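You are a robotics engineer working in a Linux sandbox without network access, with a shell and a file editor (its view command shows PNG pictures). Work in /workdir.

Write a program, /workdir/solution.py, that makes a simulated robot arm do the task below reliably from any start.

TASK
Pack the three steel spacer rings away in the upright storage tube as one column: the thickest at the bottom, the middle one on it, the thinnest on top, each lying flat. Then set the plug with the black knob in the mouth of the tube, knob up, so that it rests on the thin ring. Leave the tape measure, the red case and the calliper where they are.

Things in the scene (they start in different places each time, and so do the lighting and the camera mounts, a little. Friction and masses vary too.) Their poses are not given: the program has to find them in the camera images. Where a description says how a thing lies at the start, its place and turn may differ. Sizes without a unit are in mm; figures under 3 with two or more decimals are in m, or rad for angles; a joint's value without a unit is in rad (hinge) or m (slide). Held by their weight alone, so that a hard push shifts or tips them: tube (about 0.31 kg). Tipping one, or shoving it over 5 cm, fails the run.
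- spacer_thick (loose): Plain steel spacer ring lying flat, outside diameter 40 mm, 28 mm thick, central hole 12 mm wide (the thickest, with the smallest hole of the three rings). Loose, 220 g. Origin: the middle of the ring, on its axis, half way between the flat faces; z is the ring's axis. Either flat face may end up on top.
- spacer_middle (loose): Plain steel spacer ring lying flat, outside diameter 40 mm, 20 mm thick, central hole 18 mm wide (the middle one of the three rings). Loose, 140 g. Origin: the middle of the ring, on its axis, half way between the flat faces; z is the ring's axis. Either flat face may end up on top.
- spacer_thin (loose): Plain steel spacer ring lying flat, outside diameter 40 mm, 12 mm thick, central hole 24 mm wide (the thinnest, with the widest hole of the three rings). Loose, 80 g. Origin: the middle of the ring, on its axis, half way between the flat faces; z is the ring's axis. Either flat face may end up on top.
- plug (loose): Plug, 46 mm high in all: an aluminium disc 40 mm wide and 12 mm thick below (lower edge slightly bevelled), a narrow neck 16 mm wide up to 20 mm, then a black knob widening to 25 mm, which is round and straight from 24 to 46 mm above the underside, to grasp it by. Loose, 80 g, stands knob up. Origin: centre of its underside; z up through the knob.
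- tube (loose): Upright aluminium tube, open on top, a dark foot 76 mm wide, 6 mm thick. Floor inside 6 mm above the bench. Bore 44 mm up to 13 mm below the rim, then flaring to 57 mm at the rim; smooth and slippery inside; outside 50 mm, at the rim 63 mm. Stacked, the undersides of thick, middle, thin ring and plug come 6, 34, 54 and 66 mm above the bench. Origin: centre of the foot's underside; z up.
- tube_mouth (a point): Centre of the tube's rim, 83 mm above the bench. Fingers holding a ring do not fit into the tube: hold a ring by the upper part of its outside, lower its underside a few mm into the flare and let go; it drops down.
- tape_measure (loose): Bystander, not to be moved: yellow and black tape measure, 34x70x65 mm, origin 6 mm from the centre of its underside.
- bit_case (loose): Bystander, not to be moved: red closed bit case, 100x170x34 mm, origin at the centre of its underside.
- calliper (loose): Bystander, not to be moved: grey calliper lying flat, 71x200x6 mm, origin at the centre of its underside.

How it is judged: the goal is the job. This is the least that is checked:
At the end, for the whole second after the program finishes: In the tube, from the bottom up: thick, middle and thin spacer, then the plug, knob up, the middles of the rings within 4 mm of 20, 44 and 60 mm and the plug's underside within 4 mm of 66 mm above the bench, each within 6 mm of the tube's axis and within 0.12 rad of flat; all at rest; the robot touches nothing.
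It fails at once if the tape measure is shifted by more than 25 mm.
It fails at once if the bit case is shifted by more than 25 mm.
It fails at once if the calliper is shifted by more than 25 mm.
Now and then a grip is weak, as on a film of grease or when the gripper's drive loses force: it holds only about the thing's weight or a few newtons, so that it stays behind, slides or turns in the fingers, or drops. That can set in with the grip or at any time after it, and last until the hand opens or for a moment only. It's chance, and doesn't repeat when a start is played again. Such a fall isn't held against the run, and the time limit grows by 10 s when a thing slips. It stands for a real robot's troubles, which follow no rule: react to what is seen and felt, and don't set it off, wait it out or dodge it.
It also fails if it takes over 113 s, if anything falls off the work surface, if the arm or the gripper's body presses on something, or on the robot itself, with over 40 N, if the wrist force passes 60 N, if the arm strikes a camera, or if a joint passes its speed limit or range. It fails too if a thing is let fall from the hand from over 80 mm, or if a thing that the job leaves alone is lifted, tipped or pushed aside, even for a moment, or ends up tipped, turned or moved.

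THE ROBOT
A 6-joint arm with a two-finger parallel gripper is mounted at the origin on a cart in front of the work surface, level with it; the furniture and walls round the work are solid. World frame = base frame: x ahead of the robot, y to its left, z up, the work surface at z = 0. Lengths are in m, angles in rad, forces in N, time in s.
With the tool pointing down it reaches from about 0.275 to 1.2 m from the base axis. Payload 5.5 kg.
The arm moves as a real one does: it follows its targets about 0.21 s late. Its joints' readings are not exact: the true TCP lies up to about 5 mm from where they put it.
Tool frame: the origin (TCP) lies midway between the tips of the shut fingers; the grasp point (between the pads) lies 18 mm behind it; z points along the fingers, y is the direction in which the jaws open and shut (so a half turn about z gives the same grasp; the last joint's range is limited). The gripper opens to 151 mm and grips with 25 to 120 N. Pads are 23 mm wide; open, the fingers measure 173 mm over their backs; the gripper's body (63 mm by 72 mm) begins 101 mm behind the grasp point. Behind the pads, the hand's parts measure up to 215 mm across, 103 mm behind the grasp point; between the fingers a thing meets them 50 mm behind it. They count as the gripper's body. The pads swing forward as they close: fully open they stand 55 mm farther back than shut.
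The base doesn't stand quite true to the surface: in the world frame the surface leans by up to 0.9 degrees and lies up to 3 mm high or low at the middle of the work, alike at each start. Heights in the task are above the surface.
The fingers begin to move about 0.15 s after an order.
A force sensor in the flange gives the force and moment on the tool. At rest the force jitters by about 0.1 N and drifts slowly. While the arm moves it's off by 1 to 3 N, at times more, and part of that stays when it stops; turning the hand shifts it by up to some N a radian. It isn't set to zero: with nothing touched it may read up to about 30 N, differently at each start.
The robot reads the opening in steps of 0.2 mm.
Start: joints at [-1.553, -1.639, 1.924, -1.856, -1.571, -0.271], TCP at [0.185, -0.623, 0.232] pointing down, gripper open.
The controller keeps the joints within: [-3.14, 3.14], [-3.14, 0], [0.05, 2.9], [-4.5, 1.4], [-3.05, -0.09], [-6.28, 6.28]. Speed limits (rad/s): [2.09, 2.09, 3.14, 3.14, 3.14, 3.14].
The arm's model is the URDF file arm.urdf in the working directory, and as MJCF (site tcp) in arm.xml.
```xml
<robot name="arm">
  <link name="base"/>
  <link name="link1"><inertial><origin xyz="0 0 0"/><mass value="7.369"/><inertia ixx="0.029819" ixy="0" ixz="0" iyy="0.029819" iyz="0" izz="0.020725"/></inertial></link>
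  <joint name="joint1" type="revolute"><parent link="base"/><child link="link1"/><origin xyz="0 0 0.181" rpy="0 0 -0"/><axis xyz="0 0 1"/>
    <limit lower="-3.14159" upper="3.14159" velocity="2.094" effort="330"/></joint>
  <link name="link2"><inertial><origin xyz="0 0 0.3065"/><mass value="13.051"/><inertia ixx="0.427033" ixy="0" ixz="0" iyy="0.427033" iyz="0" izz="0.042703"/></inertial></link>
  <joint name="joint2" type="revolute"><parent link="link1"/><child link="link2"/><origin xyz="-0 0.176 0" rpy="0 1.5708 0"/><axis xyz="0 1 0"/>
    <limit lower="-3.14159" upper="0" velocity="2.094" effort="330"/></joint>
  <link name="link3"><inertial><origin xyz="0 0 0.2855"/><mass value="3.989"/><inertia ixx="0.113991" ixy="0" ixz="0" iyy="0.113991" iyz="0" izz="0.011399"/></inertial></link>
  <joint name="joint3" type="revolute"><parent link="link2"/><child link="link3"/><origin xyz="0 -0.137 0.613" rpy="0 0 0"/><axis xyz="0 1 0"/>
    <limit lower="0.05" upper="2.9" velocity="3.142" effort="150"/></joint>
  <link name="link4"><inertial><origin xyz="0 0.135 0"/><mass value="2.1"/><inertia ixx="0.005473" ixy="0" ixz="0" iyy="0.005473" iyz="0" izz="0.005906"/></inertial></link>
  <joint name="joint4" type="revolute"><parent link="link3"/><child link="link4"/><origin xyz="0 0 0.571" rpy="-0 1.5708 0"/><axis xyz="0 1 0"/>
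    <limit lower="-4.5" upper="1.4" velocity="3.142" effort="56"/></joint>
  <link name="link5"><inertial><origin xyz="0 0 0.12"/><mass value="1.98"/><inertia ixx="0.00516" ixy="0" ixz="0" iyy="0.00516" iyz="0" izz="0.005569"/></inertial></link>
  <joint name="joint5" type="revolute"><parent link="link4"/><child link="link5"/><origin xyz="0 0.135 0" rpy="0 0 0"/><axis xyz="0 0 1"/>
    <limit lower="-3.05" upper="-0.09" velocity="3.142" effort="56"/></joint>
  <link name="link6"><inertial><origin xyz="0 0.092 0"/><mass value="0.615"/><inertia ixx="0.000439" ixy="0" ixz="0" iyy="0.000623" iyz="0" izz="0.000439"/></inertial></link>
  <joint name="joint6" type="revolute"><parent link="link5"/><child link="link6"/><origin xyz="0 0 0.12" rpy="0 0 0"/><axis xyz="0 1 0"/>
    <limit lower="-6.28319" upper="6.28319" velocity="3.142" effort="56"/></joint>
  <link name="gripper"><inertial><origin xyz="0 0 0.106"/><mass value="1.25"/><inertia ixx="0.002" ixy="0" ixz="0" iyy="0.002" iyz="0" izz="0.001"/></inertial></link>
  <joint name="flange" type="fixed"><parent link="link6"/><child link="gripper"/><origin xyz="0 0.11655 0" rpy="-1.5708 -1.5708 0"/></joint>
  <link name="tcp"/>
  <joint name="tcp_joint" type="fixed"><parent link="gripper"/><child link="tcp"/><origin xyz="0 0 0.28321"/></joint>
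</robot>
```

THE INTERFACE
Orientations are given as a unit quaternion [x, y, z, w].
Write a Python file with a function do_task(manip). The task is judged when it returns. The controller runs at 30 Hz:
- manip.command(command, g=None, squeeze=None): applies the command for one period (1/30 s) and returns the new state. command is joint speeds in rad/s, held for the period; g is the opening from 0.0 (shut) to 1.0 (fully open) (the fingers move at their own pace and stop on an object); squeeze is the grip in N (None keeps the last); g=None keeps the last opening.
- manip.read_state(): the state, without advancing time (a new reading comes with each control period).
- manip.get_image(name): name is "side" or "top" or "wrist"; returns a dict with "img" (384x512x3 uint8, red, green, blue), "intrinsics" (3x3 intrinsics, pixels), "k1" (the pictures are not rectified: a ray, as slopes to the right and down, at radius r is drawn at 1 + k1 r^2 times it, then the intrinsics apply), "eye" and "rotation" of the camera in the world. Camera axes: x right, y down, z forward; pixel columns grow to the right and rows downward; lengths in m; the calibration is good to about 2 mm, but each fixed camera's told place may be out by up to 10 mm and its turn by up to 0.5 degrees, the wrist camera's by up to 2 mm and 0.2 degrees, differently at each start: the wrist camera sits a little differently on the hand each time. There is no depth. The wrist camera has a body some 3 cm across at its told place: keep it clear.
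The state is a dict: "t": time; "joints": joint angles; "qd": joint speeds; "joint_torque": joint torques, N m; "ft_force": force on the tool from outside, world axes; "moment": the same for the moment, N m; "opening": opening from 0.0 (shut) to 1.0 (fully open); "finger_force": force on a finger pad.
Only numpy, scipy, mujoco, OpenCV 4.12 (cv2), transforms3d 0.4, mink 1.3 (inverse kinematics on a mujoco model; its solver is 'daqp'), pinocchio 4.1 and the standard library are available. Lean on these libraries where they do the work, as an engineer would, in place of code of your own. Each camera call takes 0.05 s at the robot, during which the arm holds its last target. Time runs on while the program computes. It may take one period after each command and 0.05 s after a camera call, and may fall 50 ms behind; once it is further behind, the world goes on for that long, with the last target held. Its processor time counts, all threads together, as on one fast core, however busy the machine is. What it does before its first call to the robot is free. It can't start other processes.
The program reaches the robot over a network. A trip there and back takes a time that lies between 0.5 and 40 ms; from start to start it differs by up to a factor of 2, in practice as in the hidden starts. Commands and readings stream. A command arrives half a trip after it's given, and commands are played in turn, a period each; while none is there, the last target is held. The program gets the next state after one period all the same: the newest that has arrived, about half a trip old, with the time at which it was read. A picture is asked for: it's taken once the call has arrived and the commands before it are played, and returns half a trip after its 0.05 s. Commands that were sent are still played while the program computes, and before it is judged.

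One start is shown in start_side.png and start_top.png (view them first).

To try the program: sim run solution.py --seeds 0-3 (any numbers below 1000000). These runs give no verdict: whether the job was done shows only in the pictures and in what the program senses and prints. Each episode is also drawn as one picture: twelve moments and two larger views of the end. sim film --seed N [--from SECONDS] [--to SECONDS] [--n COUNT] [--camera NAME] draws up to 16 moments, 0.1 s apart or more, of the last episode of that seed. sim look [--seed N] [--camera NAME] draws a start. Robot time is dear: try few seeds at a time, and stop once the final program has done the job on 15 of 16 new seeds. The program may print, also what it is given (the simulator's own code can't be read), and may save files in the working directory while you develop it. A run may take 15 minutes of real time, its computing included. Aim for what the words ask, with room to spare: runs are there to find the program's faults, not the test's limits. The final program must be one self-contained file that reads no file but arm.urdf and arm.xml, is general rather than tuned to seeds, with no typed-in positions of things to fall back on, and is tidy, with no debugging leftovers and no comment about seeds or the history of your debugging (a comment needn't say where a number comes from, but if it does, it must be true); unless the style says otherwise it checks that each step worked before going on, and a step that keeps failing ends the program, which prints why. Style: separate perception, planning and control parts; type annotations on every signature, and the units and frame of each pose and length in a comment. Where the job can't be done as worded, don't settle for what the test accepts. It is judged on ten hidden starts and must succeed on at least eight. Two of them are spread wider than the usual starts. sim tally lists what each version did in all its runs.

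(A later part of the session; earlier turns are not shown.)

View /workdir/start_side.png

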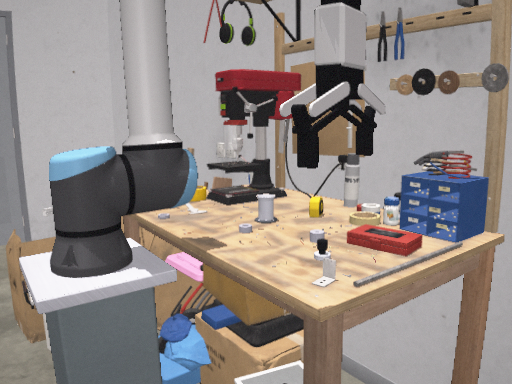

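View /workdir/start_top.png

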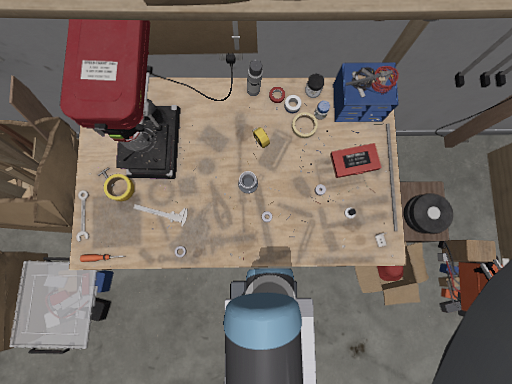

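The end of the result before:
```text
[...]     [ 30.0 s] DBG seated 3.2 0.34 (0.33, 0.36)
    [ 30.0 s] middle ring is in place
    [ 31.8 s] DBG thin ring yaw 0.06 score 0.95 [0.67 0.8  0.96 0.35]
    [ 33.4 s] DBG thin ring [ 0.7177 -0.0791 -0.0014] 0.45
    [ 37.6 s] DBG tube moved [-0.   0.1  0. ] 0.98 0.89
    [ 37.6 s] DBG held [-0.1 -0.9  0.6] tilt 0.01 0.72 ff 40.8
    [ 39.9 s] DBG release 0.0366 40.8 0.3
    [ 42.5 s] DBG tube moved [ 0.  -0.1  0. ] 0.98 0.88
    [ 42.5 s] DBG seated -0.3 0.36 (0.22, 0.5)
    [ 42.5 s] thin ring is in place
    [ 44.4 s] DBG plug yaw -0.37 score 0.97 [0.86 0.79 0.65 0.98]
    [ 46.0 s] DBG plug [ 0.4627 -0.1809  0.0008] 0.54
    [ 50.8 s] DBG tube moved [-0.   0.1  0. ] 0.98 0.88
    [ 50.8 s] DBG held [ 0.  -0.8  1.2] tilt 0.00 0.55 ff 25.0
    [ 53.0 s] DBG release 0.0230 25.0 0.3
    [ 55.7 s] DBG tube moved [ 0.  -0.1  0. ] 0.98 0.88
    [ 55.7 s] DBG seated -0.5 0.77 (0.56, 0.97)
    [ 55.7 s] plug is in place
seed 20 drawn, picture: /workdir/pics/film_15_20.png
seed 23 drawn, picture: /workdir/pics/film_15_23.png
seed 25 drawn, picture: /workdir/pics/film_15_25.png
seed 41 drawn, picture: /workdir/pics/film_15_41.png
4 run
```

```bash
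cd /workdir; sim film --seed 25 --from 14.1 --to 14.9 --n 8 --camera wrist; cat > t7.py <<'E'
from solution import *
from util import *
def seats():
    out=[]
    for f in sorted(glob.glob('data/r*.pkl'),key=os.path.getmtime):
        h=open(f,'rb'); L=[]
        try:
            while 1: L+=pickle.load(h)
        except EOFError: pass
        W=[x[2] for x in L if x[0]=='i']; c=[x[1] for x in L if x[0]=='c']
        if not c: continue
        get=lambda e:View([w for w in W if np.array_equal(w['eye'],e)][0],True)
        prev=[View(W[2],True),View(W[1],True)]; pt=None
        for a,b,t,n in c[0]:
            vs=[get(a),get(b)]; sh=[s for s in LOAD if s.name==n][0]; T=Body(TUBE,t)
            if pt is None: pt=refine([prev[1]],match(prev[1],T,.03)[0],False)[0]
            out.append((f,sh,vs,T,prev,pt)); prev,pt=vs,T
    return out
if __name__=='__main__':
    C=[]
    for f,sh,vs,T,_,_ in seats():
        if sh is not PLUG:
          for v in vs:
            a=v.sample(np.log(v.light+5),level_grid(T.base+[0,0,sh.seat+sh.height],.03,.0002)); lo,hi=np.percentile(a,[3,97]); C.append(np.clip((a-lo)*255/(hi-lo),0,255).astype('u1'))
    mont(C,6)
E
python t7.py
```

View /workdir/m.png

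```text
picture: /workdir/pics/part_0_25.png
```

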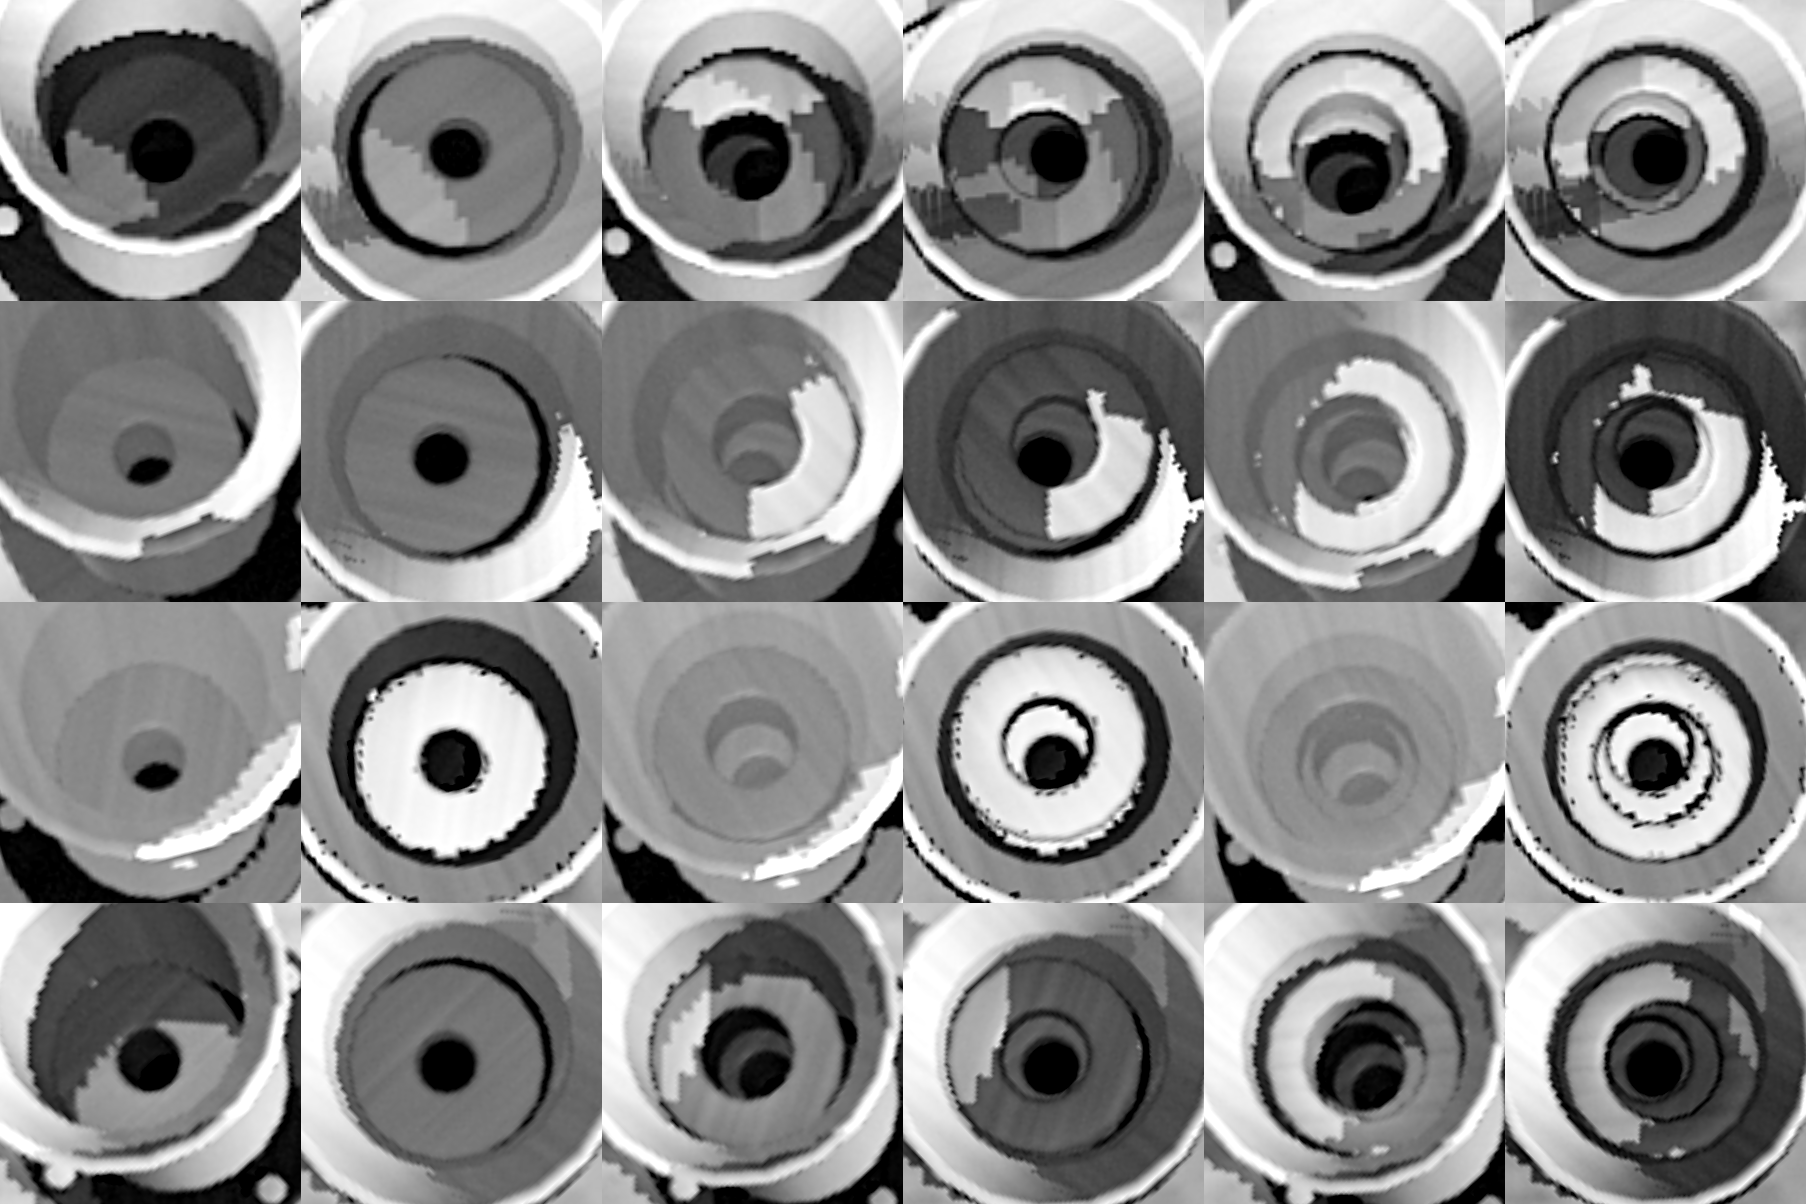

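```bash
cd /workdir; cat > t8.py <<'E'
from t7 import *
D=seats()
for n,tb in (('33864264',[.6306,.237,-.0022]),('31782685',[.4456,.1178,-.0004]),('33255494',[.6531,.0726,-.0016])):
    I,S=load(n); W=[x for x in I if x[0]=='wrist']; T=Body(TUBE,np.array(tb)); g=lambda j:[View(W[k][1],True) for k in ((9+9*j,10+9*j) if j>=0 else (1,0))]
    for j in range(4): D.append((n,LOAD[j],g(j),T,g(j-1),T))
def fib(view,tube,shape,dr,thr,nms,ratio,sm):
    radius=(shape.hole or .0125)+dr
    angles = np.linspace(0, 2 * np.pi, 64, endpoint=False)
    outward = np.c_[np.cos(angles), np.sin(angles), np.zeros_like(angles)]
    offsets = level_grid(np.zeros(3), 0.0039, 0.0003).reshape(-1, 1, 3)
    light = np.log(view.light + 10); along=np.cross(UP,outward)
    ch=lambda p,w: view.sample(light,p+.0004*w)-view.sample(light,p-.0004*w)
    P=tube.base+offsets+(shape.seat+shape.height)*UP+radius*outward
    a,i,o=(ndimage.uniform_filter1d(ch(P+s*outward,outward),sm,axis=1,mode='wrap') for s in (0,-nms,nms)); b=abs(ndimage.uniform_filter1d(ch(P,along),sm,axis=1,mode='wrap'))
    sc=np.mean(a>np.max([i,o,ratio*b],0).clip(min=thr),1); k=np.argmax(ndimage.gaussian_filter(sc.reshape(27,27),.7)); return offsets[k,0,:2],sc[k]
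def cs(vs,T,sh,*a):
    (f,s1),(s,s2)=(fib(v,T,sh,*a) for v in vs); si=[T.base+(sh.seat+sh.height)*UP-v.eye for v in vs]; p=si[1][:2]/si[1][2]-si[0][:2]/si[0][2]
    return (f-s)@p/(p@p)*1e3,s1,s2
np.set_printoptions(precision=2,suppress=True,linewidth=220)
for a in [(dr,thr,nms,r,sm) for dr in(-.0002,.0001,.0004) for thr in (.015,) for nms in(.001,) for r in(1.5,3) for sm in (1,3)]:
    P=np.array([cs(d[2],d[3],d[1],*a) for d in D]); N=np.array([cs(d[4],d[5],d[1],*a) for d in D]); p=P[:,1:].mean(1); n=N[:,1:].mean(1)
    print(a,'pos',np.sort(p)[:4],'neg',np.sort(n)[-4:],'h',np.sort(P[:,0])[[0,1,-2,-1]],P[:,1:].min(0),N[:,1:].max(0))
E
python t8.py
```

View /workdir/pics/part_0_25.png

```text
(-0.0002, 0.015, 0.001, 1.5, 1) pos [0.46 0.52 0.52 0.53] neg [0.33 0.34 0.37 0.41] h [-3.71 -2.79  6.15  7.78] [0.47 0.45] [0.38 0.58]
(-0.0002, 0.015, 0.001, 1.5, 3) pos [0.46 0.52 0.55 0.55] neg [0.35 0.38 0.42 0.44] h [-5.57 -4.12  6.15  7.78] [0.45 0.47] [0.47 0.56]
(-0.0002, 0.015, 0.001, 3, 1) pos [0.42 0.46 0.48 0.49] neg [0.27 0.27 0.29 0.3 ] h [-5.24 -2.79  3.99  6.93] [0.41 0.42] [0.27 0.48]
(-0.0002, 0.015, 0.001, 3, 3) pos [0.46 0.5  0.52 0.55] neg [0.3  0.32 0.34 0.35] h [-4.04 -2.79  6.06  6.62] [0.45 0.47] [0.41 0.53]
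(0.0001, 0.015, 0.001, 1.5, 1) pos [0.59 0.61 0.62 0.62] neg [0.32 0.32 0.33 0.34] h [-3.39 -2.92  1.06  1.89] [0.52 0.53] [0.38 0.42]
(0.0001, 0.015, 0.001, 1.5, 3) pos [0.62 0.62 0.62 0.68] neg [0.36 0.38 0.4  0.4 ] h [-3.45 -2.92  1.89  1.97] [0.55 0.55] [0.44 0.45]
(0.0001, 0.015, 0.001, 3, 1) pos [0.52 0.54 0.55 0.56] neg [0.25 0.27 0.27 0.27] h [-2.92 -2.71  0.95  1.89] [0.47 0.53] [0.27 0.36]
(0.0001, 0.015, 0.001, 3, 3) pos [0.58 0.58 0.59 0.64] neg [0.28 0.3  0.32 0.33] h [-2.92 -2.71  1.89  1.97] [0.5  0.55] [0.34 0.39]
(0.0004, 0.015, 0.001, 1.5, 1) pos [0.45 0.46 0.47 0.48] neg [0.33 0.34 0.34 0.35] h [-5.4  -5.15  1.11  1.97] [0.47 0.41] [0.34 0.45]
(0.0004, 0.015, 0.001, 1.5, 3) pos [0.46 0.47 0.48 0.49] neg [0.35 0.36 0.37 0.44] h [-5.74 -5.03  1.11  1.97] [0.47 0.41] [0.44 0.45]
(0.0004, 0.015, 0.001, 3, 1) pos [0.38 0.4  0.4  0.41] neg [0.27 0.27 0.27 0.3 ] h [-4.39 -4.17  1.11  1.97] [0.38 0.36] [0.27 0.39]
(0.0004, 0.015, 0.001, 3, 3) pos [0.41 0.44 0.45 0.46] neg [0.3 0.3 0.3 0.3] h [-5.74 -5.03  1.54  1.97] [0.41 0.41] [0.31 0.38]
```

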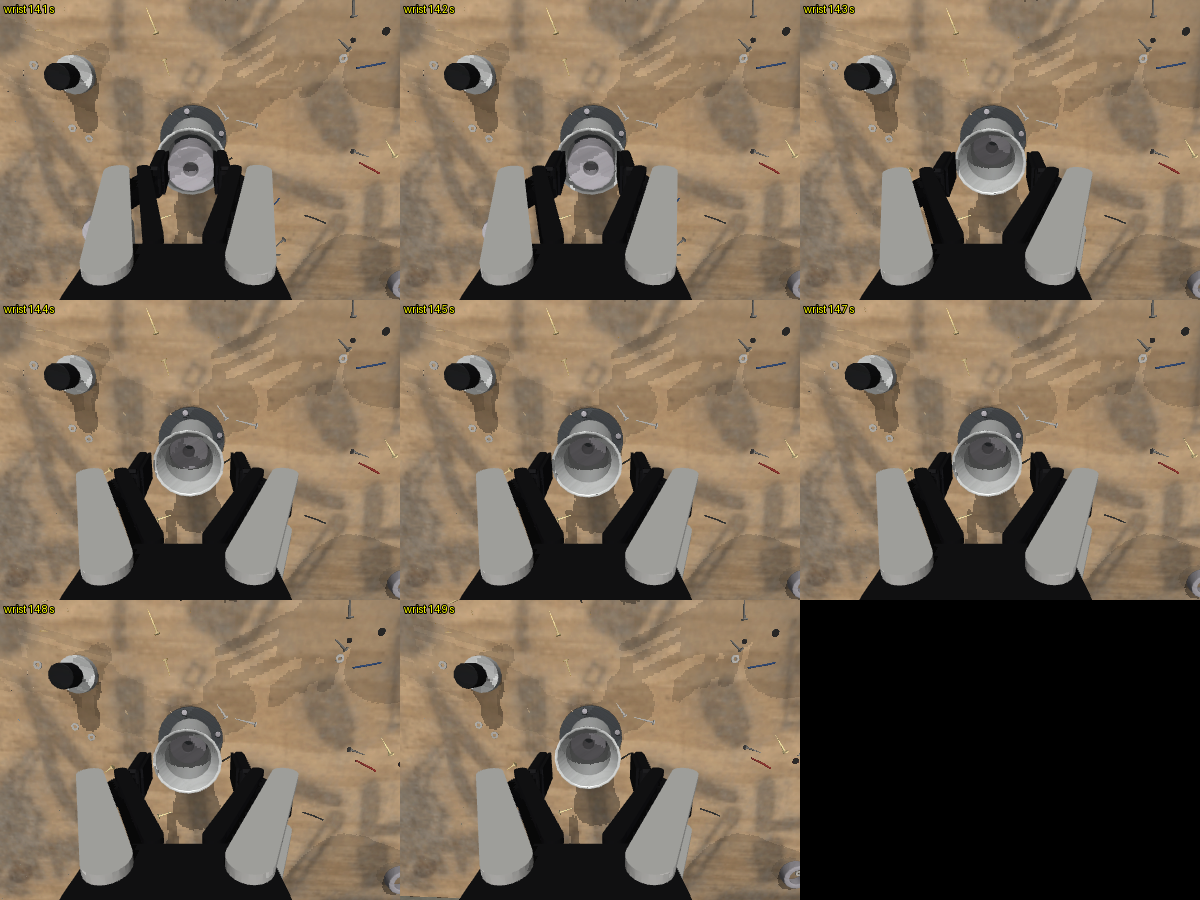

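```bash
cd /workdir; python - <<'E'
s=open('solution.py').read()

# ---- things
s=s.replace('''    def ray_gap(self''','''    @staticmethod
    def on_side(shape: Shape, spot: Array, heading: float) -> Body:
        """The shape lying on the bench, its middle over `spot` (m, world), its top towards `heading` (rad)."""
        (foot_radius, _, foot_top), (head_radius, _, _) = shape.parts[0], shape.parts[-1]
        dip = np.arctan2(foot_radius - head_radius, shape.height - foot_top)
        axis = np.array([np.cos(heading) * np.cos(dip), np.sin(heading) * np.cos(dip), -np.sin(dip)])
        middle = spot + UP * (head_radius * np.cos(dip) + shape.height / 2 * np.sin(dip))
        return Body(shape, middle - axis * shape.height / 2, axis)

    @property
    def middle(self) -> Array:
        """The point half way up its axis, m, world."""
        return self.base + self.axis * self.shape.height / 2

    @property
    def upright(self) -> bool:
        return bool(self.axis[2] > 0.5)

    def ray_gap(self''',1)
s=s.replace("    centre = guess.base + guess.axis * shape.height / 2\n","    centre = guess.middle\n")
s=s.replace("    centre = body.base + body.axis * body.shape.height / 2\n","    centre = body.middle\n")
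s=s.replace("gates: Sequence[float] = (0.003, 0.0015, 0.001)","gates: Sequence[float] = (0.003, 0.0018, 0.0012)")
s=s.replace("np.abs(gap) < 0.0007","np.abs(gap) < 0.0009")
s=s.replace('''def fit_outline(''','''def match_on_side(view: View, shape: Shape, spot: Array) -> tuple[Body, float]:
    """Like `match`, for a thing that has toppled near `spot` (m, world, on the bench)."""
    def best(centre: Array, headings: Array, search: float) -> tuple[Body, float]:
        return max((match(view, Body.on_side(shape, centre, heading), search) for heading in headings),
                   key=lambda item: item[1])

    body, _ = best(spot, np.radians(np.arange(0, 360 if shape is PLUG else 180, 20)), 0.03)
    heading = np.arctan2(body.axis[1], body.axis[0])
    return best(np.r_[body.middle[:2], spot[2]], heading + np.radians(np.arange(-12, 13, 4)), 0.004)


def fit_outline(''',1)

a=s.index("def find_in_bore"); b=s.index("class Survey")
s=s[:a]+'''def find_in_bore(view: View, tube: Body, shape: Shape) -> tuple[Array, float]:
    """Look for the edge of a ring's hole, or of the plug's knob, at the level it has when seated.

    Both are darker inside than outside. Returns the apparent offset (m, world x and y) from the
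    tube's axis and the share of the edge that was seen.
    """
    angles = np.linspace(0, 2 * np.pi, 64, endpoint=False)
    outward = np.c_[np.cos(angles), np.sin(angles), np.zeros_like(angles)]
    offsets = level_grid(np.zeros(3), 0.0039, 0.0003)
    radius = shape.hole or shape.grip_width / 2
    points = tube.base + (shape.seat + shape.height) * UP + offsets.reshape(-1, 1, 3) + radius * outward
    light = np.log(view.light + 10)

    def change(shift: float, way: Array) -> Array:
        at = points + shift * outward
        return view.sample(light, at + 0.0004 * way) - view.sample(light, at - 0.0004 * way)

    rivals = np.max([change(-0.001, outward), change(0.001, outward),
                     3 * np.abs(change(0.0, np.cross(UP, outward)))], axis=0)
    shares = np.mean(change(0.0, outward) > np.maximum(rivals, 0.015), axis=1).reshape(offsets.shape[:2])
    best = np.unravel_index(np.argmax(ndimage.gaussian_filter(shares, 0.7)), shares.shape)
    return offsets[best][:2], float(shares[best])


def check_seat(slanting: View, steep: View, tube: Body, shape: Shape) -> tuple[float, float]:
    """How far (m) a thing lies above its seat, by parallax, and the share of its edge seen."""
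    (first, seen_first), (second, seen_second) = (find_in_bore(view, tube, shape) for view in (slanting, steep))
    sights = [tube.base + (shape.seat + shape.height) * UP - view.eye for view in (slanting, steep)]
    parallax = sights[1][:2] / sights[1][2] - sights[0][:2] / sights[0][2]
    return float((first - second) @ parallax / (parallax @ parallax)), (seen_first + seen_second) / 2


'''+s[b:]

# ---- survey tidy
a=s.index("    def __init__(self, view: View) -> None:\n        self.view = view"); b=s.index("    def _kernel")
s=s[:a]+'''    def __init__(self, view: View) -> None:
        self.view = view
        self.points = level_grid(self.CENTRE, self.HALF, self.CELL)  # m, world
        self.metal = view.sample(view.metal, self.points)
        warmth = view.sample(view.warmth, self.points)
        distance = np.linalg.norm(self.points[..., :2], axis=-1)
        wood = (self.metal < 0.5) & (warmth < 0.24)
        labels, _ = ndimage.label(self._opened(wood & (warmth > 0.075), 0.045))
        bench = np.zeros_like(wood)
        bench[ndimage.find_objects(labels)[np.argmax(np.bincount(labels[labels > 0])) - 1]] = True
        bench &= self.points[..., 0] > 0.29  # leaves out the robot's own shoulder
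        self.clutter = self._opened(~wood & bench, 0.009)
        # Big dark or coloured patches are machines and furniture, which may stand tall.
        solid = (~wood | (view.sample(view.dark, self.points) > 0.99)) & bench & (distance > 0.55)
        tall = self._opened(~self._opened(~solid, 0.02), 0.135, cv2.MORPH_RECT)
        self.tall_distance = ndimage.distance_transform_edt(~tall) * self.CELL  # m
        self.workspace = bench & (self.tall_distance > 0.015) & (distance > self.REACH[0]) & (distance < self.REACH[1])

'''+s[b:]
a=s.index("    def shift(self"); b=s.index("# ====",a)
s=s[:a]+'''    def _peaks(self, values: Array, least: float) -> Array:
        """The places (m, world, at height 0) of the local maxima above `least`, the highest first."""
        peaks = (values == ndimage.maximum_filter(values, 11)) & (values > least) & self.workspace
        return self.points[peaks][np.argsort(-values[peaks])] * [1, 1, 0]

    def shift(self, offset: Array) -> None:
        """Move the map by `offset` (m, world) to make up for the top camera's calibration."""
        self.points = self.points + offset
        self.view.eye = self.view.eye + offset

    def room(self, points: Array) -> Array:
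        """Level distance (m) from world points (m) to the nearest machine or furniture."""
        cells = (points[..., :2] - self.points[0, 0, :2]) / self.CELL
        return ndimage.map_coordinates(self.tall_distance, np.moveaxis(cells, -1, 0), order=1, mode="nearest")

    def clutter_round(self, spot: Array, own_radius: float) -> cKDTree:
        """All that lies on the bench (m, world x and y), but for what is within `own_radius` (m) of `spot`."""
        points = self.points[self.clutter][:, :2]
        return cKDTree(points[np.linalg.norm(points - spot[:2], axis=1) > own_radius])

    def places(self, shapes: Sequence[Shape]) -> dict[Shape, list[Array]]:
        """For each shape the places (m, world) where it may stand, the likeliest first."""
        spots = self._peaks(np.maximum(self._mean(self.metal, 0.040) - self._mean(self.metal, 0.064),
                                       self._mean(self.metal, 0.076) - self._mean(self.metal, 0.120)), 0.18)
        found = [[match(self.view, Body(shape, spot), 0.012) for spot in spots] for shape in shapes]
        scores = np.array([[score for _, score in row] for row in found])
        self.scores = scores  # DBG
        ranks = scores.copy()
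        ranks[linear_sum_assignment(scores, maximize=True)] += 1
        return {shape: [found[i][j][0].base for j in np.argsort(-ranks[i])[:4] if scores[i, j] > 0.55]
                for i, shape in enumerate(shapes)}

    def arrivals(self, earlier: Survey) -> list[Array]:
        """The places (m, world) that show metal which the earlier survey did not, the clearest first."""
        return list(self._peaks(self._mean(self.metal - earlier.metal, 0.040), 0.2)[:2])


'''+s[b:]
s=s.replace("from scipy.spatial.transform","from scipy.spatial import cKDTree\nfrom scipy.spatial.transform")

# ---- pose
a=s.index("@dataclass(frozen=True)\nclass Pose"); b=s.index("def tip_setback")
s=s[:a]+'''@dataclass(frozen=True)
class Pose:
    """A pose of the tool, with the jaws' travel level."""

    position: Array  # TCP, m, world
    yaw: float  # rad, heading of tool x in the world
    lean: float = 0.0  # rad, about tool y: 0 points down, more swings the fingers towards the heading

    @property
    def rotation(self) -> Array:
        """Tool to world."""
        return Rotation.from_euler("ZY", [self.yaw, -self.lean]).as_matrix() @ np.diag([1.0, -1.0, -1.0])

    def at_height(self, z: float) -> Pose:
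        """The same pose with the TCP at world height `z` (m)."""
        return replace(self, position=np.r_[self.position[:2], z])

    def backed(self, distance: float) -> Pose:
        """The same pose moved by `distance` (m) along tool -x."""
        return replace(self, position=self.position - distance * self.rotation[:, 0])

    def polar(self) -> Array:
        """Distance (m) and bearing (rad) from the base axis, height (m), yaw off the bearing and lean (rad)."""
        x, y, z = self.position
        return np.array([np.hypot(x, y), np.arctan2(y, x), z, self.yaw - np.arctan2(y, x), self.lean])

    @staticmethod
    def from_polar(polar: Array) -> Pose:
        """The inverse of `polar`."""
        distance, bearing, z, turn, lean = polar
        return Pose(np.array([distance * np.cos(bearing), distance * np.sin(bearing), z]), bearing + turn, lean)


'''+s[b:]
a=s.index("    offsets = survey.points[survey.clutter]"); b=s.index("    probes = (")
s=s[:a]+"    clutter = survey.clutter_round(spot, own_radius)\n"+s[b:]
s=s.replace("""            room = np.linalg.norm(clutter - pose.rotation[:2, :2] @ [x, y], axis=1).min(initial=wanted)
            total += weight * (1 - room / wanted) ** 2
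""","""            total += weight * shortfall(clutter.query(spot[:2] + pose.rotation[:2, :2] @ [x, y])[0], wanted)
""")
s=s.replace("6.0 * max(0.0, 1 - hand_room(survey, [pose, pose.backed(LOOK_BACK)]) / WANTED_ROOM) ** 2","6.0 * shortfall(hand_room(survey, [pose, pose.backed(LOOK_BACK)]), WANTED_ROOM)")
s=s.replace('''def hand_room(''','''def shortfall(room: float, wanted: float) -> float:
    """The cost of having less `room` than `wanted` (m): 0 with enough, 1 with none."""
    return max(0.0, 1 - room / wanted) ** 2


def hand_room(''',1)
s=s.replace('''def route(''','''def plan_righting(survey: Survey, body: Body, bench_z: float) -> tuple[Pose, Pose]:
    """Where to grip a toppled thing and where to let it go upright; `bench_z` (m, world) is the bench's height.

    The hand leans one way to grip it and the other way to set it down.
    """
    shape = body.shape
    _, bottom, top = shape.parts[-1]
    held = body.base + body.axis * (bottom + top) / 2  # m, world: comes between the pads
    clutter = survey.clutter_round(body.middle, 0.038)
    setback = tip_setback(shape.grip_width - PAD_GIVE)

    def cost(pose: Pose) -> float:
        x, y, z = pose.rotation.T
        low_parts = [pose.position - back * z + side * y for back in (0.0, 0.04, 0.08, 0.12, 0.16)
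                     for side in (-0.035, 0.0, 0.035) if back * -z[2] < 0.125]
        wrist = pose.position - 0.40 * z
        high_parts = np.array([pose.position - 0.22 * z + CAMERA_OFFSET * x, pose.position - 0.22 * z, wrist])
        return (shortfall(clutter.query(np.array(low_parts)[:, :2])[0].min(), 0.04)
                + 3 * shortfall(survey.room(high_parts).min(), 0.13)
                + 10 * (not 0.38 < np.linalg.norm(wrist[:2]) < 0.9))

    def gripping(point: Array, yaw: float, lean: float, depth: float) -> Pose:
        pose = Pose(point, yaw, lean)
        return replace(pose, position=point + (depth + setback) * pose.rotation[:, 2])

    bearing = np.arctan2(held[1], held[0])
    options = []
    for way in ((1,) if shape is PLUG else (1, -1)):
        turn = np.angle(way * complex(*body.axis[:2]) * np.exp(-1j * bearing))
        for lean in np.radians([-40, -30, -20]):
            spare = held[2] - bench_z - 0.005 - PAD_WIDTH / 2 * np.sin(-lean)  # m, under the pads' corners
            depth = min(spare / np.cos(lean), 0.010)
            grasp = gripping(held + TOUCH_OFFSET * UP, bearing + turn, lean, depth)
            options.append((cost(grasp) + 0.3 * lean + 0.01 * turn**2, grasp, depth))
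    _, grasp, depth = min(options, key=lambda option: option[0])

    slant = np.arccos(body.axis[2]) - RIGHTING_TURN  # rad, what is left when it is let go
    height = max((bottom + top) / 2 * np.cos(slant) + shape.radius * np.sin(slant) + 0.006, 0.024)
    set_downs = [gripping(Pose.from_polar(np.array([reach, place, bench_z + height, 0, 0])).position,
                          place + turn, grasp.lean + RIGHTING_TURN, depth)
                 for reach in (0.46, 0.52, 0.58, 0.64) for place in np.radians(np.arange(-35, 36, 7))
                 for turn in np.radians([-90, 90])]
    return grasp, min(set_downs, key=lambda pose: cost(pose) + 0.2 * np.linalg.norm(pose.position - held)
                      + 0.01 * abs(pose.yaw - grasp.yaw))


def route(''',1)
s=s.replace("np.sqrt(np.abs(legs[:, 3]) / 1.5)], axis=0) / pace + period","np.sqrt(np.abs(legs[:, 3]) / 1.5),\n                        np.abs(legs[:, 4]) / 0.55], axis=0) / pace + period")
s=s.replace("APPROACH_OPENING = 0.056","PAD_WIDTH = 0.023  # m\nAPPROACH_OPENING = 0.056")
s=s.replace("WANTED_ROOM = 0.045","RIGHTING_TURN = np.radians(80)  # rad, turns a toppled thing far enough to settle upright\nWANTED_ROOM = 0.045")
s=s.replace('''"""The tool's pose by the joint readings."""''','''"""The tool's position and yaw by the joint readings."""''')

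# ---- job
a=s.index("    # ---- finding ----"); b=s.index("def do_task")
s=s[:a]+'''    # ---- finding ----

    def sight(self, shape: Shape, spot: Array, least_score: float) -> Sighting | None:
        """Look down on `spot` (m, world) for a thing, upright or on its side."""
        robot = self.robot
        robot.set_opening(RELEASE_OPENING if shape is TUBE else APPROACH_OPENING)
        spot = np.r_[spot[:2], self.tube.base[2]]
        for search in (0.05, 0.015):
            yaw = choose_yaw(self.survey, spot, 0.12 if shape is TUBE else shape.radius + 0.010,
                             robot.target.polar()[3], self.shunned)
            self.travel(self.hover(spot, yaw).backed(LOOK_BACK))
            view = robot.look()
            body, score = match(view, Body(shape, spot), search)
            centred = np.linalg.norm(body.base - spot) < 0.028
            spot = body.base
            if centred or score < 0.5:
                break
        rival = 0.0
        if shape is not TUBE:
            rival = max(match(view, replace(body, shape=other), 0.004)[1] for other in LOAD if other is not shape)
            if max(score, rival) < 0.88:
                body, score = max((body, score), match_on_side(view, shape, spot), key=lambda item: item[1])
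        self.report(f"DBG {shape.name} yaw {yaw:.2f} score {score:.2f} {rival:.2f} {body.upright}")
        if score < max(least_score, rival):
            return None
        self.places[shape] = [body.middle]
        return Sighting(body, yaw, view)

    def find(self, shape: Shape, unpacked: Sequence[Shape]) -> Sighting:
        """Try the likely places in turn, and survey the bench again if none has the thing."""
        for spot in self.places[shape]:
            if sighting := self.sight(shape, spot, 0.8):
                return sighting
        self.report(f"{shape.name}: searching the bench again")
        self.travel(self.home)
        self.survey = Survey(self.robot.look("top"))
        self.survey.shift(self.skew)
        self.places = self.survey.places(unpacked)
        # What has newly arrived can only be ours, so it need not stand free of its neighbours.
        trials = [(spot, 0.6) for spot in self.survey.arrivals(self.first_survey)]
        for spot, least_score in trials + [(spot, 0.75) for spot in self.places[shape]]:
            if sighting := self.sight(shape, spot, least_score):
                return sighting
        raise GiveUp(f"the {shape.name} is neither in its place nor to be found on the bench")

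    def measure_tube(self) -> None:
        """Triangulate the tube, and true the survey by it."""
        surveyed = self.places[TUBE]
        for _ in range(3):
            sighting = self.find(TUBE, (TUBE, *LOAD))
            self.tube, found = self.triangulate(sighting, TRAVEL_HEIGHT)
            self.tube_yaw = sighting.yaw
            if found > 0.35:
                break
            self.shunned.append(sighting.yaw)
        else:
            raise GiveUp("the tube's outline could not be made out")
        shifts = [(self.tube.base - spot) * [1, 1, 0] for spot in surveyed]
        self.skew = next((shift for shift in shifts if np.linalg.norm(shift) < 0.035), self.skew)
        self.survey.shift(self.skew)
        self.places = {shape: [spot + self.skew for spot in spots] for shape, spots in self.places.items()}

    def triangulate(self, sighting: Sighting, height: float) -> tuple[Body, float]:
        """Take a second view with the TCP `height` (m) over a thing's underside, and `refine` by both."""
        body, _ = refine([sighting.view], sighting.body)
        above = self.hover(body.base, sighting.yaw)
        self.robot.move(above, above.at_height(body.base[2] + height))
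        body, found = refine([sighting.view, self.robot.look()], body)
        self.report(f"DBG {body.shape.name} {(body.base * 1e3).round(1)} {found:.2f}")
        return body, found

    def track_tube(self, steep: View) -> None:
        """Follow the tube, which the drop of a ring may jolt along."""
        tube, score = match(steep, self.tube, 0.03)
        tube, found = refine([steep], tube, free_height=False)
        self.report(f"DBG tube moved {((tube.base - self.tube.base) * 1e3).round(1)} {score:.2f} {found:.2f}")
        if score < 0.6 or found < 0.3:
            raise GiveUp("the tube no longer stands where it was")
        self.tube = tube

    # ---- handling ----

    def pack(self, shape: Shape, unpacked: Sequence[Shape]) -> None:
        """One attempt to get a thing from the bench onto its seat."""
        sighting = self.find(shape, unpacked)
        if not sighting.body.upright:
            self.set_upright(sighting.body)
            raise StepFailed("it lay on its side and was turned up")
        body = self.pick(sighting)
        grasp = self.robot.target
        if not self.insert(body, grasp):
            self.put_back(shape, grasp, shape.height + 0.008)
            raise StepFailed("it shifted in the fingers and was put back")
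        if self.is_seated(shape):
            return
        if self.grip_jammed():
            self.put_back(shape, grasp, 0.048)
            raise StepFailed("it jammed in the mouth of the tube and was taken out")
        self.places[shape] = []
        raise StepFailed("it is not on its seat in the tube")

    def close_on(self, shape: Shape, grasp: Pose) -> None:
        """Go down to `grasp` and close the fingers on a thing."""
        robot = self.robot
        robot.set_opening(shape.grip_width + 0.012)
        self.shunned.append(grasp.yaw)
        if not robot.move_guarded(grasp, 0.7):
            raise StepFailed("the fingers met something on the way down")
        # The plug goes down close to its seat; a light grip gives way should it touch.
        robot.grip(25.0 if shape is PLUG else 40.0)
        closed_to = robot.opening
        if abs(closed_to + PAD_GIVE - shape.grip_width) > 0.005:
            robot.release(APPROACH_OPENING)
            raise StepFailed(f"the fingers closed to {closed_to * 1e3:.0f} mm")
        self.shunned.pop()

    def carry(self, shape: Shape, goal: Pose) -> None:
        """Take the held thing to `goal`; if it drops, note where to look for it."""
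        if not self.travel(goal, self.CARRY_PACE, self.robot.lost_grip):
            self.places[shape] = [self.robot.pose().position]
            self.report(f"DBG lost at {self.robot.pose().position.round(3)}")
            self.robot.release(APPROACH_OPENING)
            raise StepFailed("it slipped out of the fingers")

    def pick(self, sighting: Sighting) -> Body:
        """Grip an upright thing by its upper part; returns its pose as measured."""
        shape = sighting.body.shape
        body, found = self.triangulate(sighting, shape.height + 0.008)
        if found < 0.25:
            self.shunned.append(sighting.yaw)
            raise StepFailed("its outline could not be made out")
        height = shape.grip_height + TOUCH_OFFSET - tip_setback(shape.grip_width - PAD_GIVE)
        self.close_on(shape, Pose(body.base + height * UP, sighting.yaw))
        return body

    def insert(self, body: Body, grasp: Pose) -> bool:
        """Let the thing gripped at `grasp` go in the tube's mouth; False if it is still in the hand."""
        robot, shape = self.robot, body.shape
        for _ in range(2):
            self.carry(shape, self.hover(self.tube.base, self.tube_yaw).backed(LOOK_BACK))
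            view, tool = robot.look(), robot.pose()
            self.track_tube(view)
            expected = Body(shape, tool.position + body.base - grasp.position)
            held, found = measure_held(view, tool, expected)
            self.report(f"DBG held {(tool.rotation.T @ (held.base - expected.base) * 1e3).round(1)} tilt {np.arccos(min(held.axis[2], 1)):.2f} {found:.2f} ff {robot.state['finger_force']:.1f}")
            if found < 0.25 or held.axis[2] < np.cos(0.12):
                return False
            slide = expected.base[2] - held.base[2]  # m
            height = max(TUBE.height + RIM_CLEARANCE - shape.grip_height, shape.seat + SEAT_CLEARANCE)
            underside = self.tube.base + (height - min(slide, 0.002)) * UP  # m, world
            release = Pose(underside + tool.position - held.base, self.tube_yaw)
            if robot.move(release.at_height(robot.target.position[2]), release.at_height(release.position[2] + 0.012),
                          stop=robot.lost_grip):
                robot.move_guarded(release, 0.4)
            self.report(f"DBG release {robot.opening:.4f} {robot.state['finger_force']:.1f} {(robot.pose().position[2] - release.position[2]) * 1e3:.1f}")
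            if robot.lost_grip() or robot.pose().position[2] < release.position[2] + 0.005:
                robot.release(RELEASE_OPENING)
                return True
        return False

    def is_seated(self, shape: Shape) -> bool:
        """Look into the tube, with the hand and its shadow turned for a second try."""
        robot = self.robot
        yaw = self.tube_yaw
        for _ in range(2):
            over = self.hover(self.tube.base, yaw)
            self.travel(over)
            slanting = robot.look()
            robot.move(over.backed(LOOK_BACK))
            steep = robot.look()
            self.track_tube(steep)
            excess, seen = check_seat(slanting, steep, self.tube, shape)
            self.report(f"DBG seated {excess * 1e3:.1f} {seen:.2f}")
            if seen > 0.39 and abs(excess) < 0.006:
                return True
            yaw = choose_yaw(self.survey, self.tube.base, 0.12, over.polar()[3], [yaw])
        return False

    # ---- mishaps ----

    def put_back(self, shape: Shape, grasp: Pose, height: float) -> None:
        """Let the held thing go over `grasp`, where the bench is free, with the TCP `height` (m) above it."""
        self.carry(shape, self.hover(grasp.position, grasp.yaw))
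        self.robot.move_guarded(grasp.at_height(self.tube.base[2] + height), 0.7)
        self.robot.release(RELEASE_OPENING)
        self.places[shape] = [grasp.position]

    def grip_jammed(self) -> bool:
        """Close the fingers just above the rim; True if something that sticks out is now held."""
        robot = self.robot
        over = self.hover(self.tube.base, self.tube_yaw)
        self.travel(over)
        if robot.move_guarded(over.at_height(self.tube.base[2] + TUBE.height + RIM_CLEARANCE + TOUCH_OFFSET), 0.5):
            robot.grip(40.0)
            if robot.opening > 0.007:
                return True
        robot.release(APPROACH_OPENING)
        return False

    def set_upright(self, body: Body) -> None:
        """Turn a toppled thing upright and set it down at a free place."""
        robot, shape = self.robot, body.shape
        grasp, set_down = plan_righting(self.survey, body, self.tube.base[2])
        self.report(f"DBG righting {body.middle.round(3)} {grasp} {set_down}")
        above = self.hover(grasp.position, grasp.yaw)
        self.travel(above)
        robot.move(replace(above, lean=grasp.lean), grasp.at_height(grasp.position[2] + 0.025))
        self.close_on(shape, grasp)
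        self.carry(shape, self.hover(set_down.position, set_down.yaw))
        robot.move(set_down.at_height(robot.target.position[2]), set_down.at_height(set_down.position[2] + 0.015))
        robot.move_guarded(set_down, 0.5)
        robot.release(APPROACH_OPENING)
        self.places[shape] = [set_down.position]


'''+s[b:]
s=s.replace('''class Packer:''','''@dataclass(frozen=True)
class Sighting:
    """A thing as first seen by the wrist camera, from nearly straight above."""

    body: Body
    yaw: float  # rad, world: of the tool, with room to grip
    view: View


class Packer:''')
s=s.replace('''        raised = self.hover(here.position, here.yaw)
        rise = [raised] if here.position[2] < raised.position[2] - 0.005 else []
''','''        raised = self.hover(here.position, here.yaw)
        rise = [here.at_height(raised.position[2])] if here.position[2] < raised.position[2] - 0.005 else []
        if abs(here.lean) > 0.01:
            rise.append(raised)
''')
s=s.replace('''        self.jaws, self.squeeze = 0.0, squeeze
        self.wait_for_fingers()
''','''        self.jaws, self.squeeze = 0.0, squeeze
        self.wait_for_fingers()
        self.gripped_at = self.opening

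    def lost_grip(self) -> bool:
        """Whether the fingers have closed further since they gripped: the thing is gone."""
        return self.opening < max(self.gripped_at / 2, self.gripped_at - 0.015)
''')
s=s.replace("share of the full opening; N\n","share of the full opening; N\n        self.gripped_at = 0.0  # m, the opening after the last grip\n")
s=s.replace("ATTEMPTS = 5","ATTEMPTS = 6")
s=s.replace('''        """Move through the goals and come''','''        """Move through the goals and come''')
open('solution.py','w').write(s)
E
cat > inj.py <<'E'
# development only: makes mishaps happen so that the recoveries can be tried
import sys; sys.path.insert(0,'/workdir')
import dev, solution
from solution import *
PLAN=eval(open('/workdir/plan.txt').read())
class P(Packer):
    def pack(self,shape,un):
        k=PLAN.pop(shape.name,None); r=self.robot
        if k=='topple':
            s=self.find(shape,un); b,_=self.triangulate(s,.12)
            bearing=np.arctan2(b.base[1],b.base[0]); yaw=bearing+np.pi/2*np.sign(-bearing)
            c=b.base+UP*(.036 if shape is PLUG else shape.height/2+.001)
            lean=np.radians(45); g=Pose(c,yaw,lean); g=replace(g,position=c+.004*g.rotation[:,2]); g=g.at_height(max(g.position[2],.009))
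            r.move(self.hover(c,yaw)); r.move(g.at_height(.12),g.at_height(g.position[2]+.02)); self.close_on(shape,g)
            r.move(g.at_height(.08)); h=replace(g,lean=-lean,yaw=yaw+.0); r.move(h.at_height(.08),h.at_height(.024)); r.release(.056); r.hold(.5)
            self.report('INJ toppled'); self.places[shape]=[c]
        elif k in('drop','far'):
            s=self.find(shape,un); b=self.pick(s); g=r.target; goal=self.hover(self.tube.base,self.tube_yaw).backed(LOOK_BACK).at_height(.07)
            r.move(g.at_height(.07)); path=plan_path(r.target,[goal],1/30,.65)
            for i,p in enumerate(path[:len(path)//2+4]):
                if i==len(path)//2-4: r.set_opening(.045)
                r.step(p)
            self.places[shape]=[r.pose().position] if k=='drop' else []; self.report('INJ dropped')
        elif isinstance(k,tuple):
            s=self.find(shape,un); b=self.pick(s); g=r.target
            o=self.hover(self.tube.base,self.tube_yaw).backed(k[0]); self.travel(o); r.move(o.at_height(self.tube.base[2]+.083+.004+(g.position[2]-b.base[2])))
            r.release(.066); self.report('INJ rim')
            self.pick=lambda s:b; self.find=lambda *a:s; self.insert=lambda *a:True; r.move(o); t=r.target; 
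            try:
                r.target=t; pb=self.put_back; self.put_back=lambda sh,_,h:pb(sh,g,h); return super().pack(shape,un)
            finally: del self.pick,self.find,self.insert,self.put_back
        super().pack(shape,un)
solution.Packer=P
do_task=dev.do_task
E
python t_top.py 0 | awk '{print $1,$2,$3,$4,$(NF-3),$(NF-2),$NF}' | tr '\n' ';'; echo "{'thick ring':'topple','middle ring':'drop'}" > plan.txt; sim run inj.py --seeds 3 | cut -c1-230
```

```text
seed 3: ran (91.56 s, 0.53 s of it while the program computed)
  peaks (forces smoothed over 0.04 s; joint_speed as a share of its limit): {'wrist_N': 13.49, 'joint_speed': 0.64}
  printed:
    rec 33812809
    [  2.9 s] DBG tube yaw -0.02 score 0.96 0.00 True
    [  4.1 s] DBG tube [483.1  -4.3  -0.5] 0.82
    [  5.8 s] DBG thick ring yaw -0.25 score 0.93 0.84 True
    [  7.0 s] DBG thick ring [ 537.3 -245.2    0.8] 0.88
    [ 17.8 s] INJ toppled
    [ 20.8 s] DBG thick ring yaw -0.08 score 0.93 0.54 False
    [ 20.8 s] DBG righting [ 0.542 -0.239  0.019] Pose(position=array([ 0.53891312, -0.24615974,  0.0118208 ]), yaw=np.float64(1.117010721276371), lean=np.float64(-0.6981317007977318)) Pose(position=array([ 0.46278415, -0.23725793
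    [ 33.2 s] thick ring: it lay on its side and was turned up
    [ 35.8 s] DBG thick ring yaw 0.57 score 0.97 0.88 True
    [ 37.4 s] DBG thick ring [ 458.9 -244.5   -1. ] 0.86
    [ 41.5 s] DBG tube moved [ 0.  -0.3  0. ] 0.98 0.87
    [ 41.5 s] DBG held [-0.3 -1.1  0.9] tilt 0.02 0.62 ff 40.9
    [ 43.7 s] DBG release 0.0376 40.9 0.3
    [ 46.3 s] DBG tube moved [-5.6  3.8  0. ] 0.96 0.90
    [ 46.3 s] DBG seated -1.3 0.73
    [ 46.3 s] thick ring is in place
    [ 47.7 s] DBG middle ring yaw 0.29 score 0.95 0.85 True
    [ 49.3 s] DBG middle ring [485.4 147.7  -1.9] 0.82
    [ 52.6 s] INJ dropped
    [ 55.2 s] DBG middle ring yaw -1.91 score 0.97 0.85 True
    [ 56.8 s] DBG middle ring [463.2  84.8  -1.8] 0.87
    [ 61.9 s] DBG tube moved [ 1.3 -9.8  0. ] 0.97 0.87
    [ 61.9 s] DBG held [-0.3 -1.   0.6] tilt 0.02 0.67 ff 40.8
    [ 64.1 s] DBG release 0.0370 40.9 0.3
    [ 66.7 s] DBG tube moved [ 0.1 -0.   0. ] 0.97 0.90
    [ 66.7 s] DBG seated 0.1 0.55
    [ 66.7 s] middle ring is in place
    [ 68.3 s] DBG thin ring yaw 0.17 score 0.97 0.80 True
    [ 70.0 s] DBG thin ring [625.9 109.2  -1.8] 0.86
    [ 74.0 s] DBG tube moved [0. 0. 0.] 0.97 0.91
    [ 74.0 s] DBG held [-0.1 -1.   0.5] tilt 0.01 0.72 ff 40.8
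    [ 76.2 s] DBG release 0.0364 40.8 0.4
    [ 78.8 s] DBG tube moved [ 0. -0.  0.] 0.97 0.89
    [ 78.8 s] DBG seated 0.0 0.51
    [ 78.8 s] thin ring is in place
    [ 80.1 s] DBG plug yaw -0.16 score 0.97 0.84 True
    [ 81.6 s] DBG plug [ 5.557e+02 -8.920e+01  3.000e-01] 0.80
    [ 85.5 s] DBG tube moved [0. 0. 0.] 0.97 0.90
    [ 85.5 s] DBG held [-0.2 -0.9  0.9] tilt 0.00 0.57 ff 25.0
    [ 87.6 s] DBG release 0.0230 25.0 0.4
    [ 90.2 s] DBG tube moved [-0. -0.  0.] 0.97 0.89
    [ 90.2 s] DBG seated -1.9 0.65
    [ 90.2 s] plug is in place
seed 3 drawn, picture: /workdir/pics/film_16_3.png
1 run
Traceback (most recent call last):
  File "/workdir/t_top.py", line 9, in <module>
    cs=S.candidates((TUBE,*LOAD))
       ^^^^^^^^^^^^
AttributeError: 'Survey' object has no attribute 'candidates'
```

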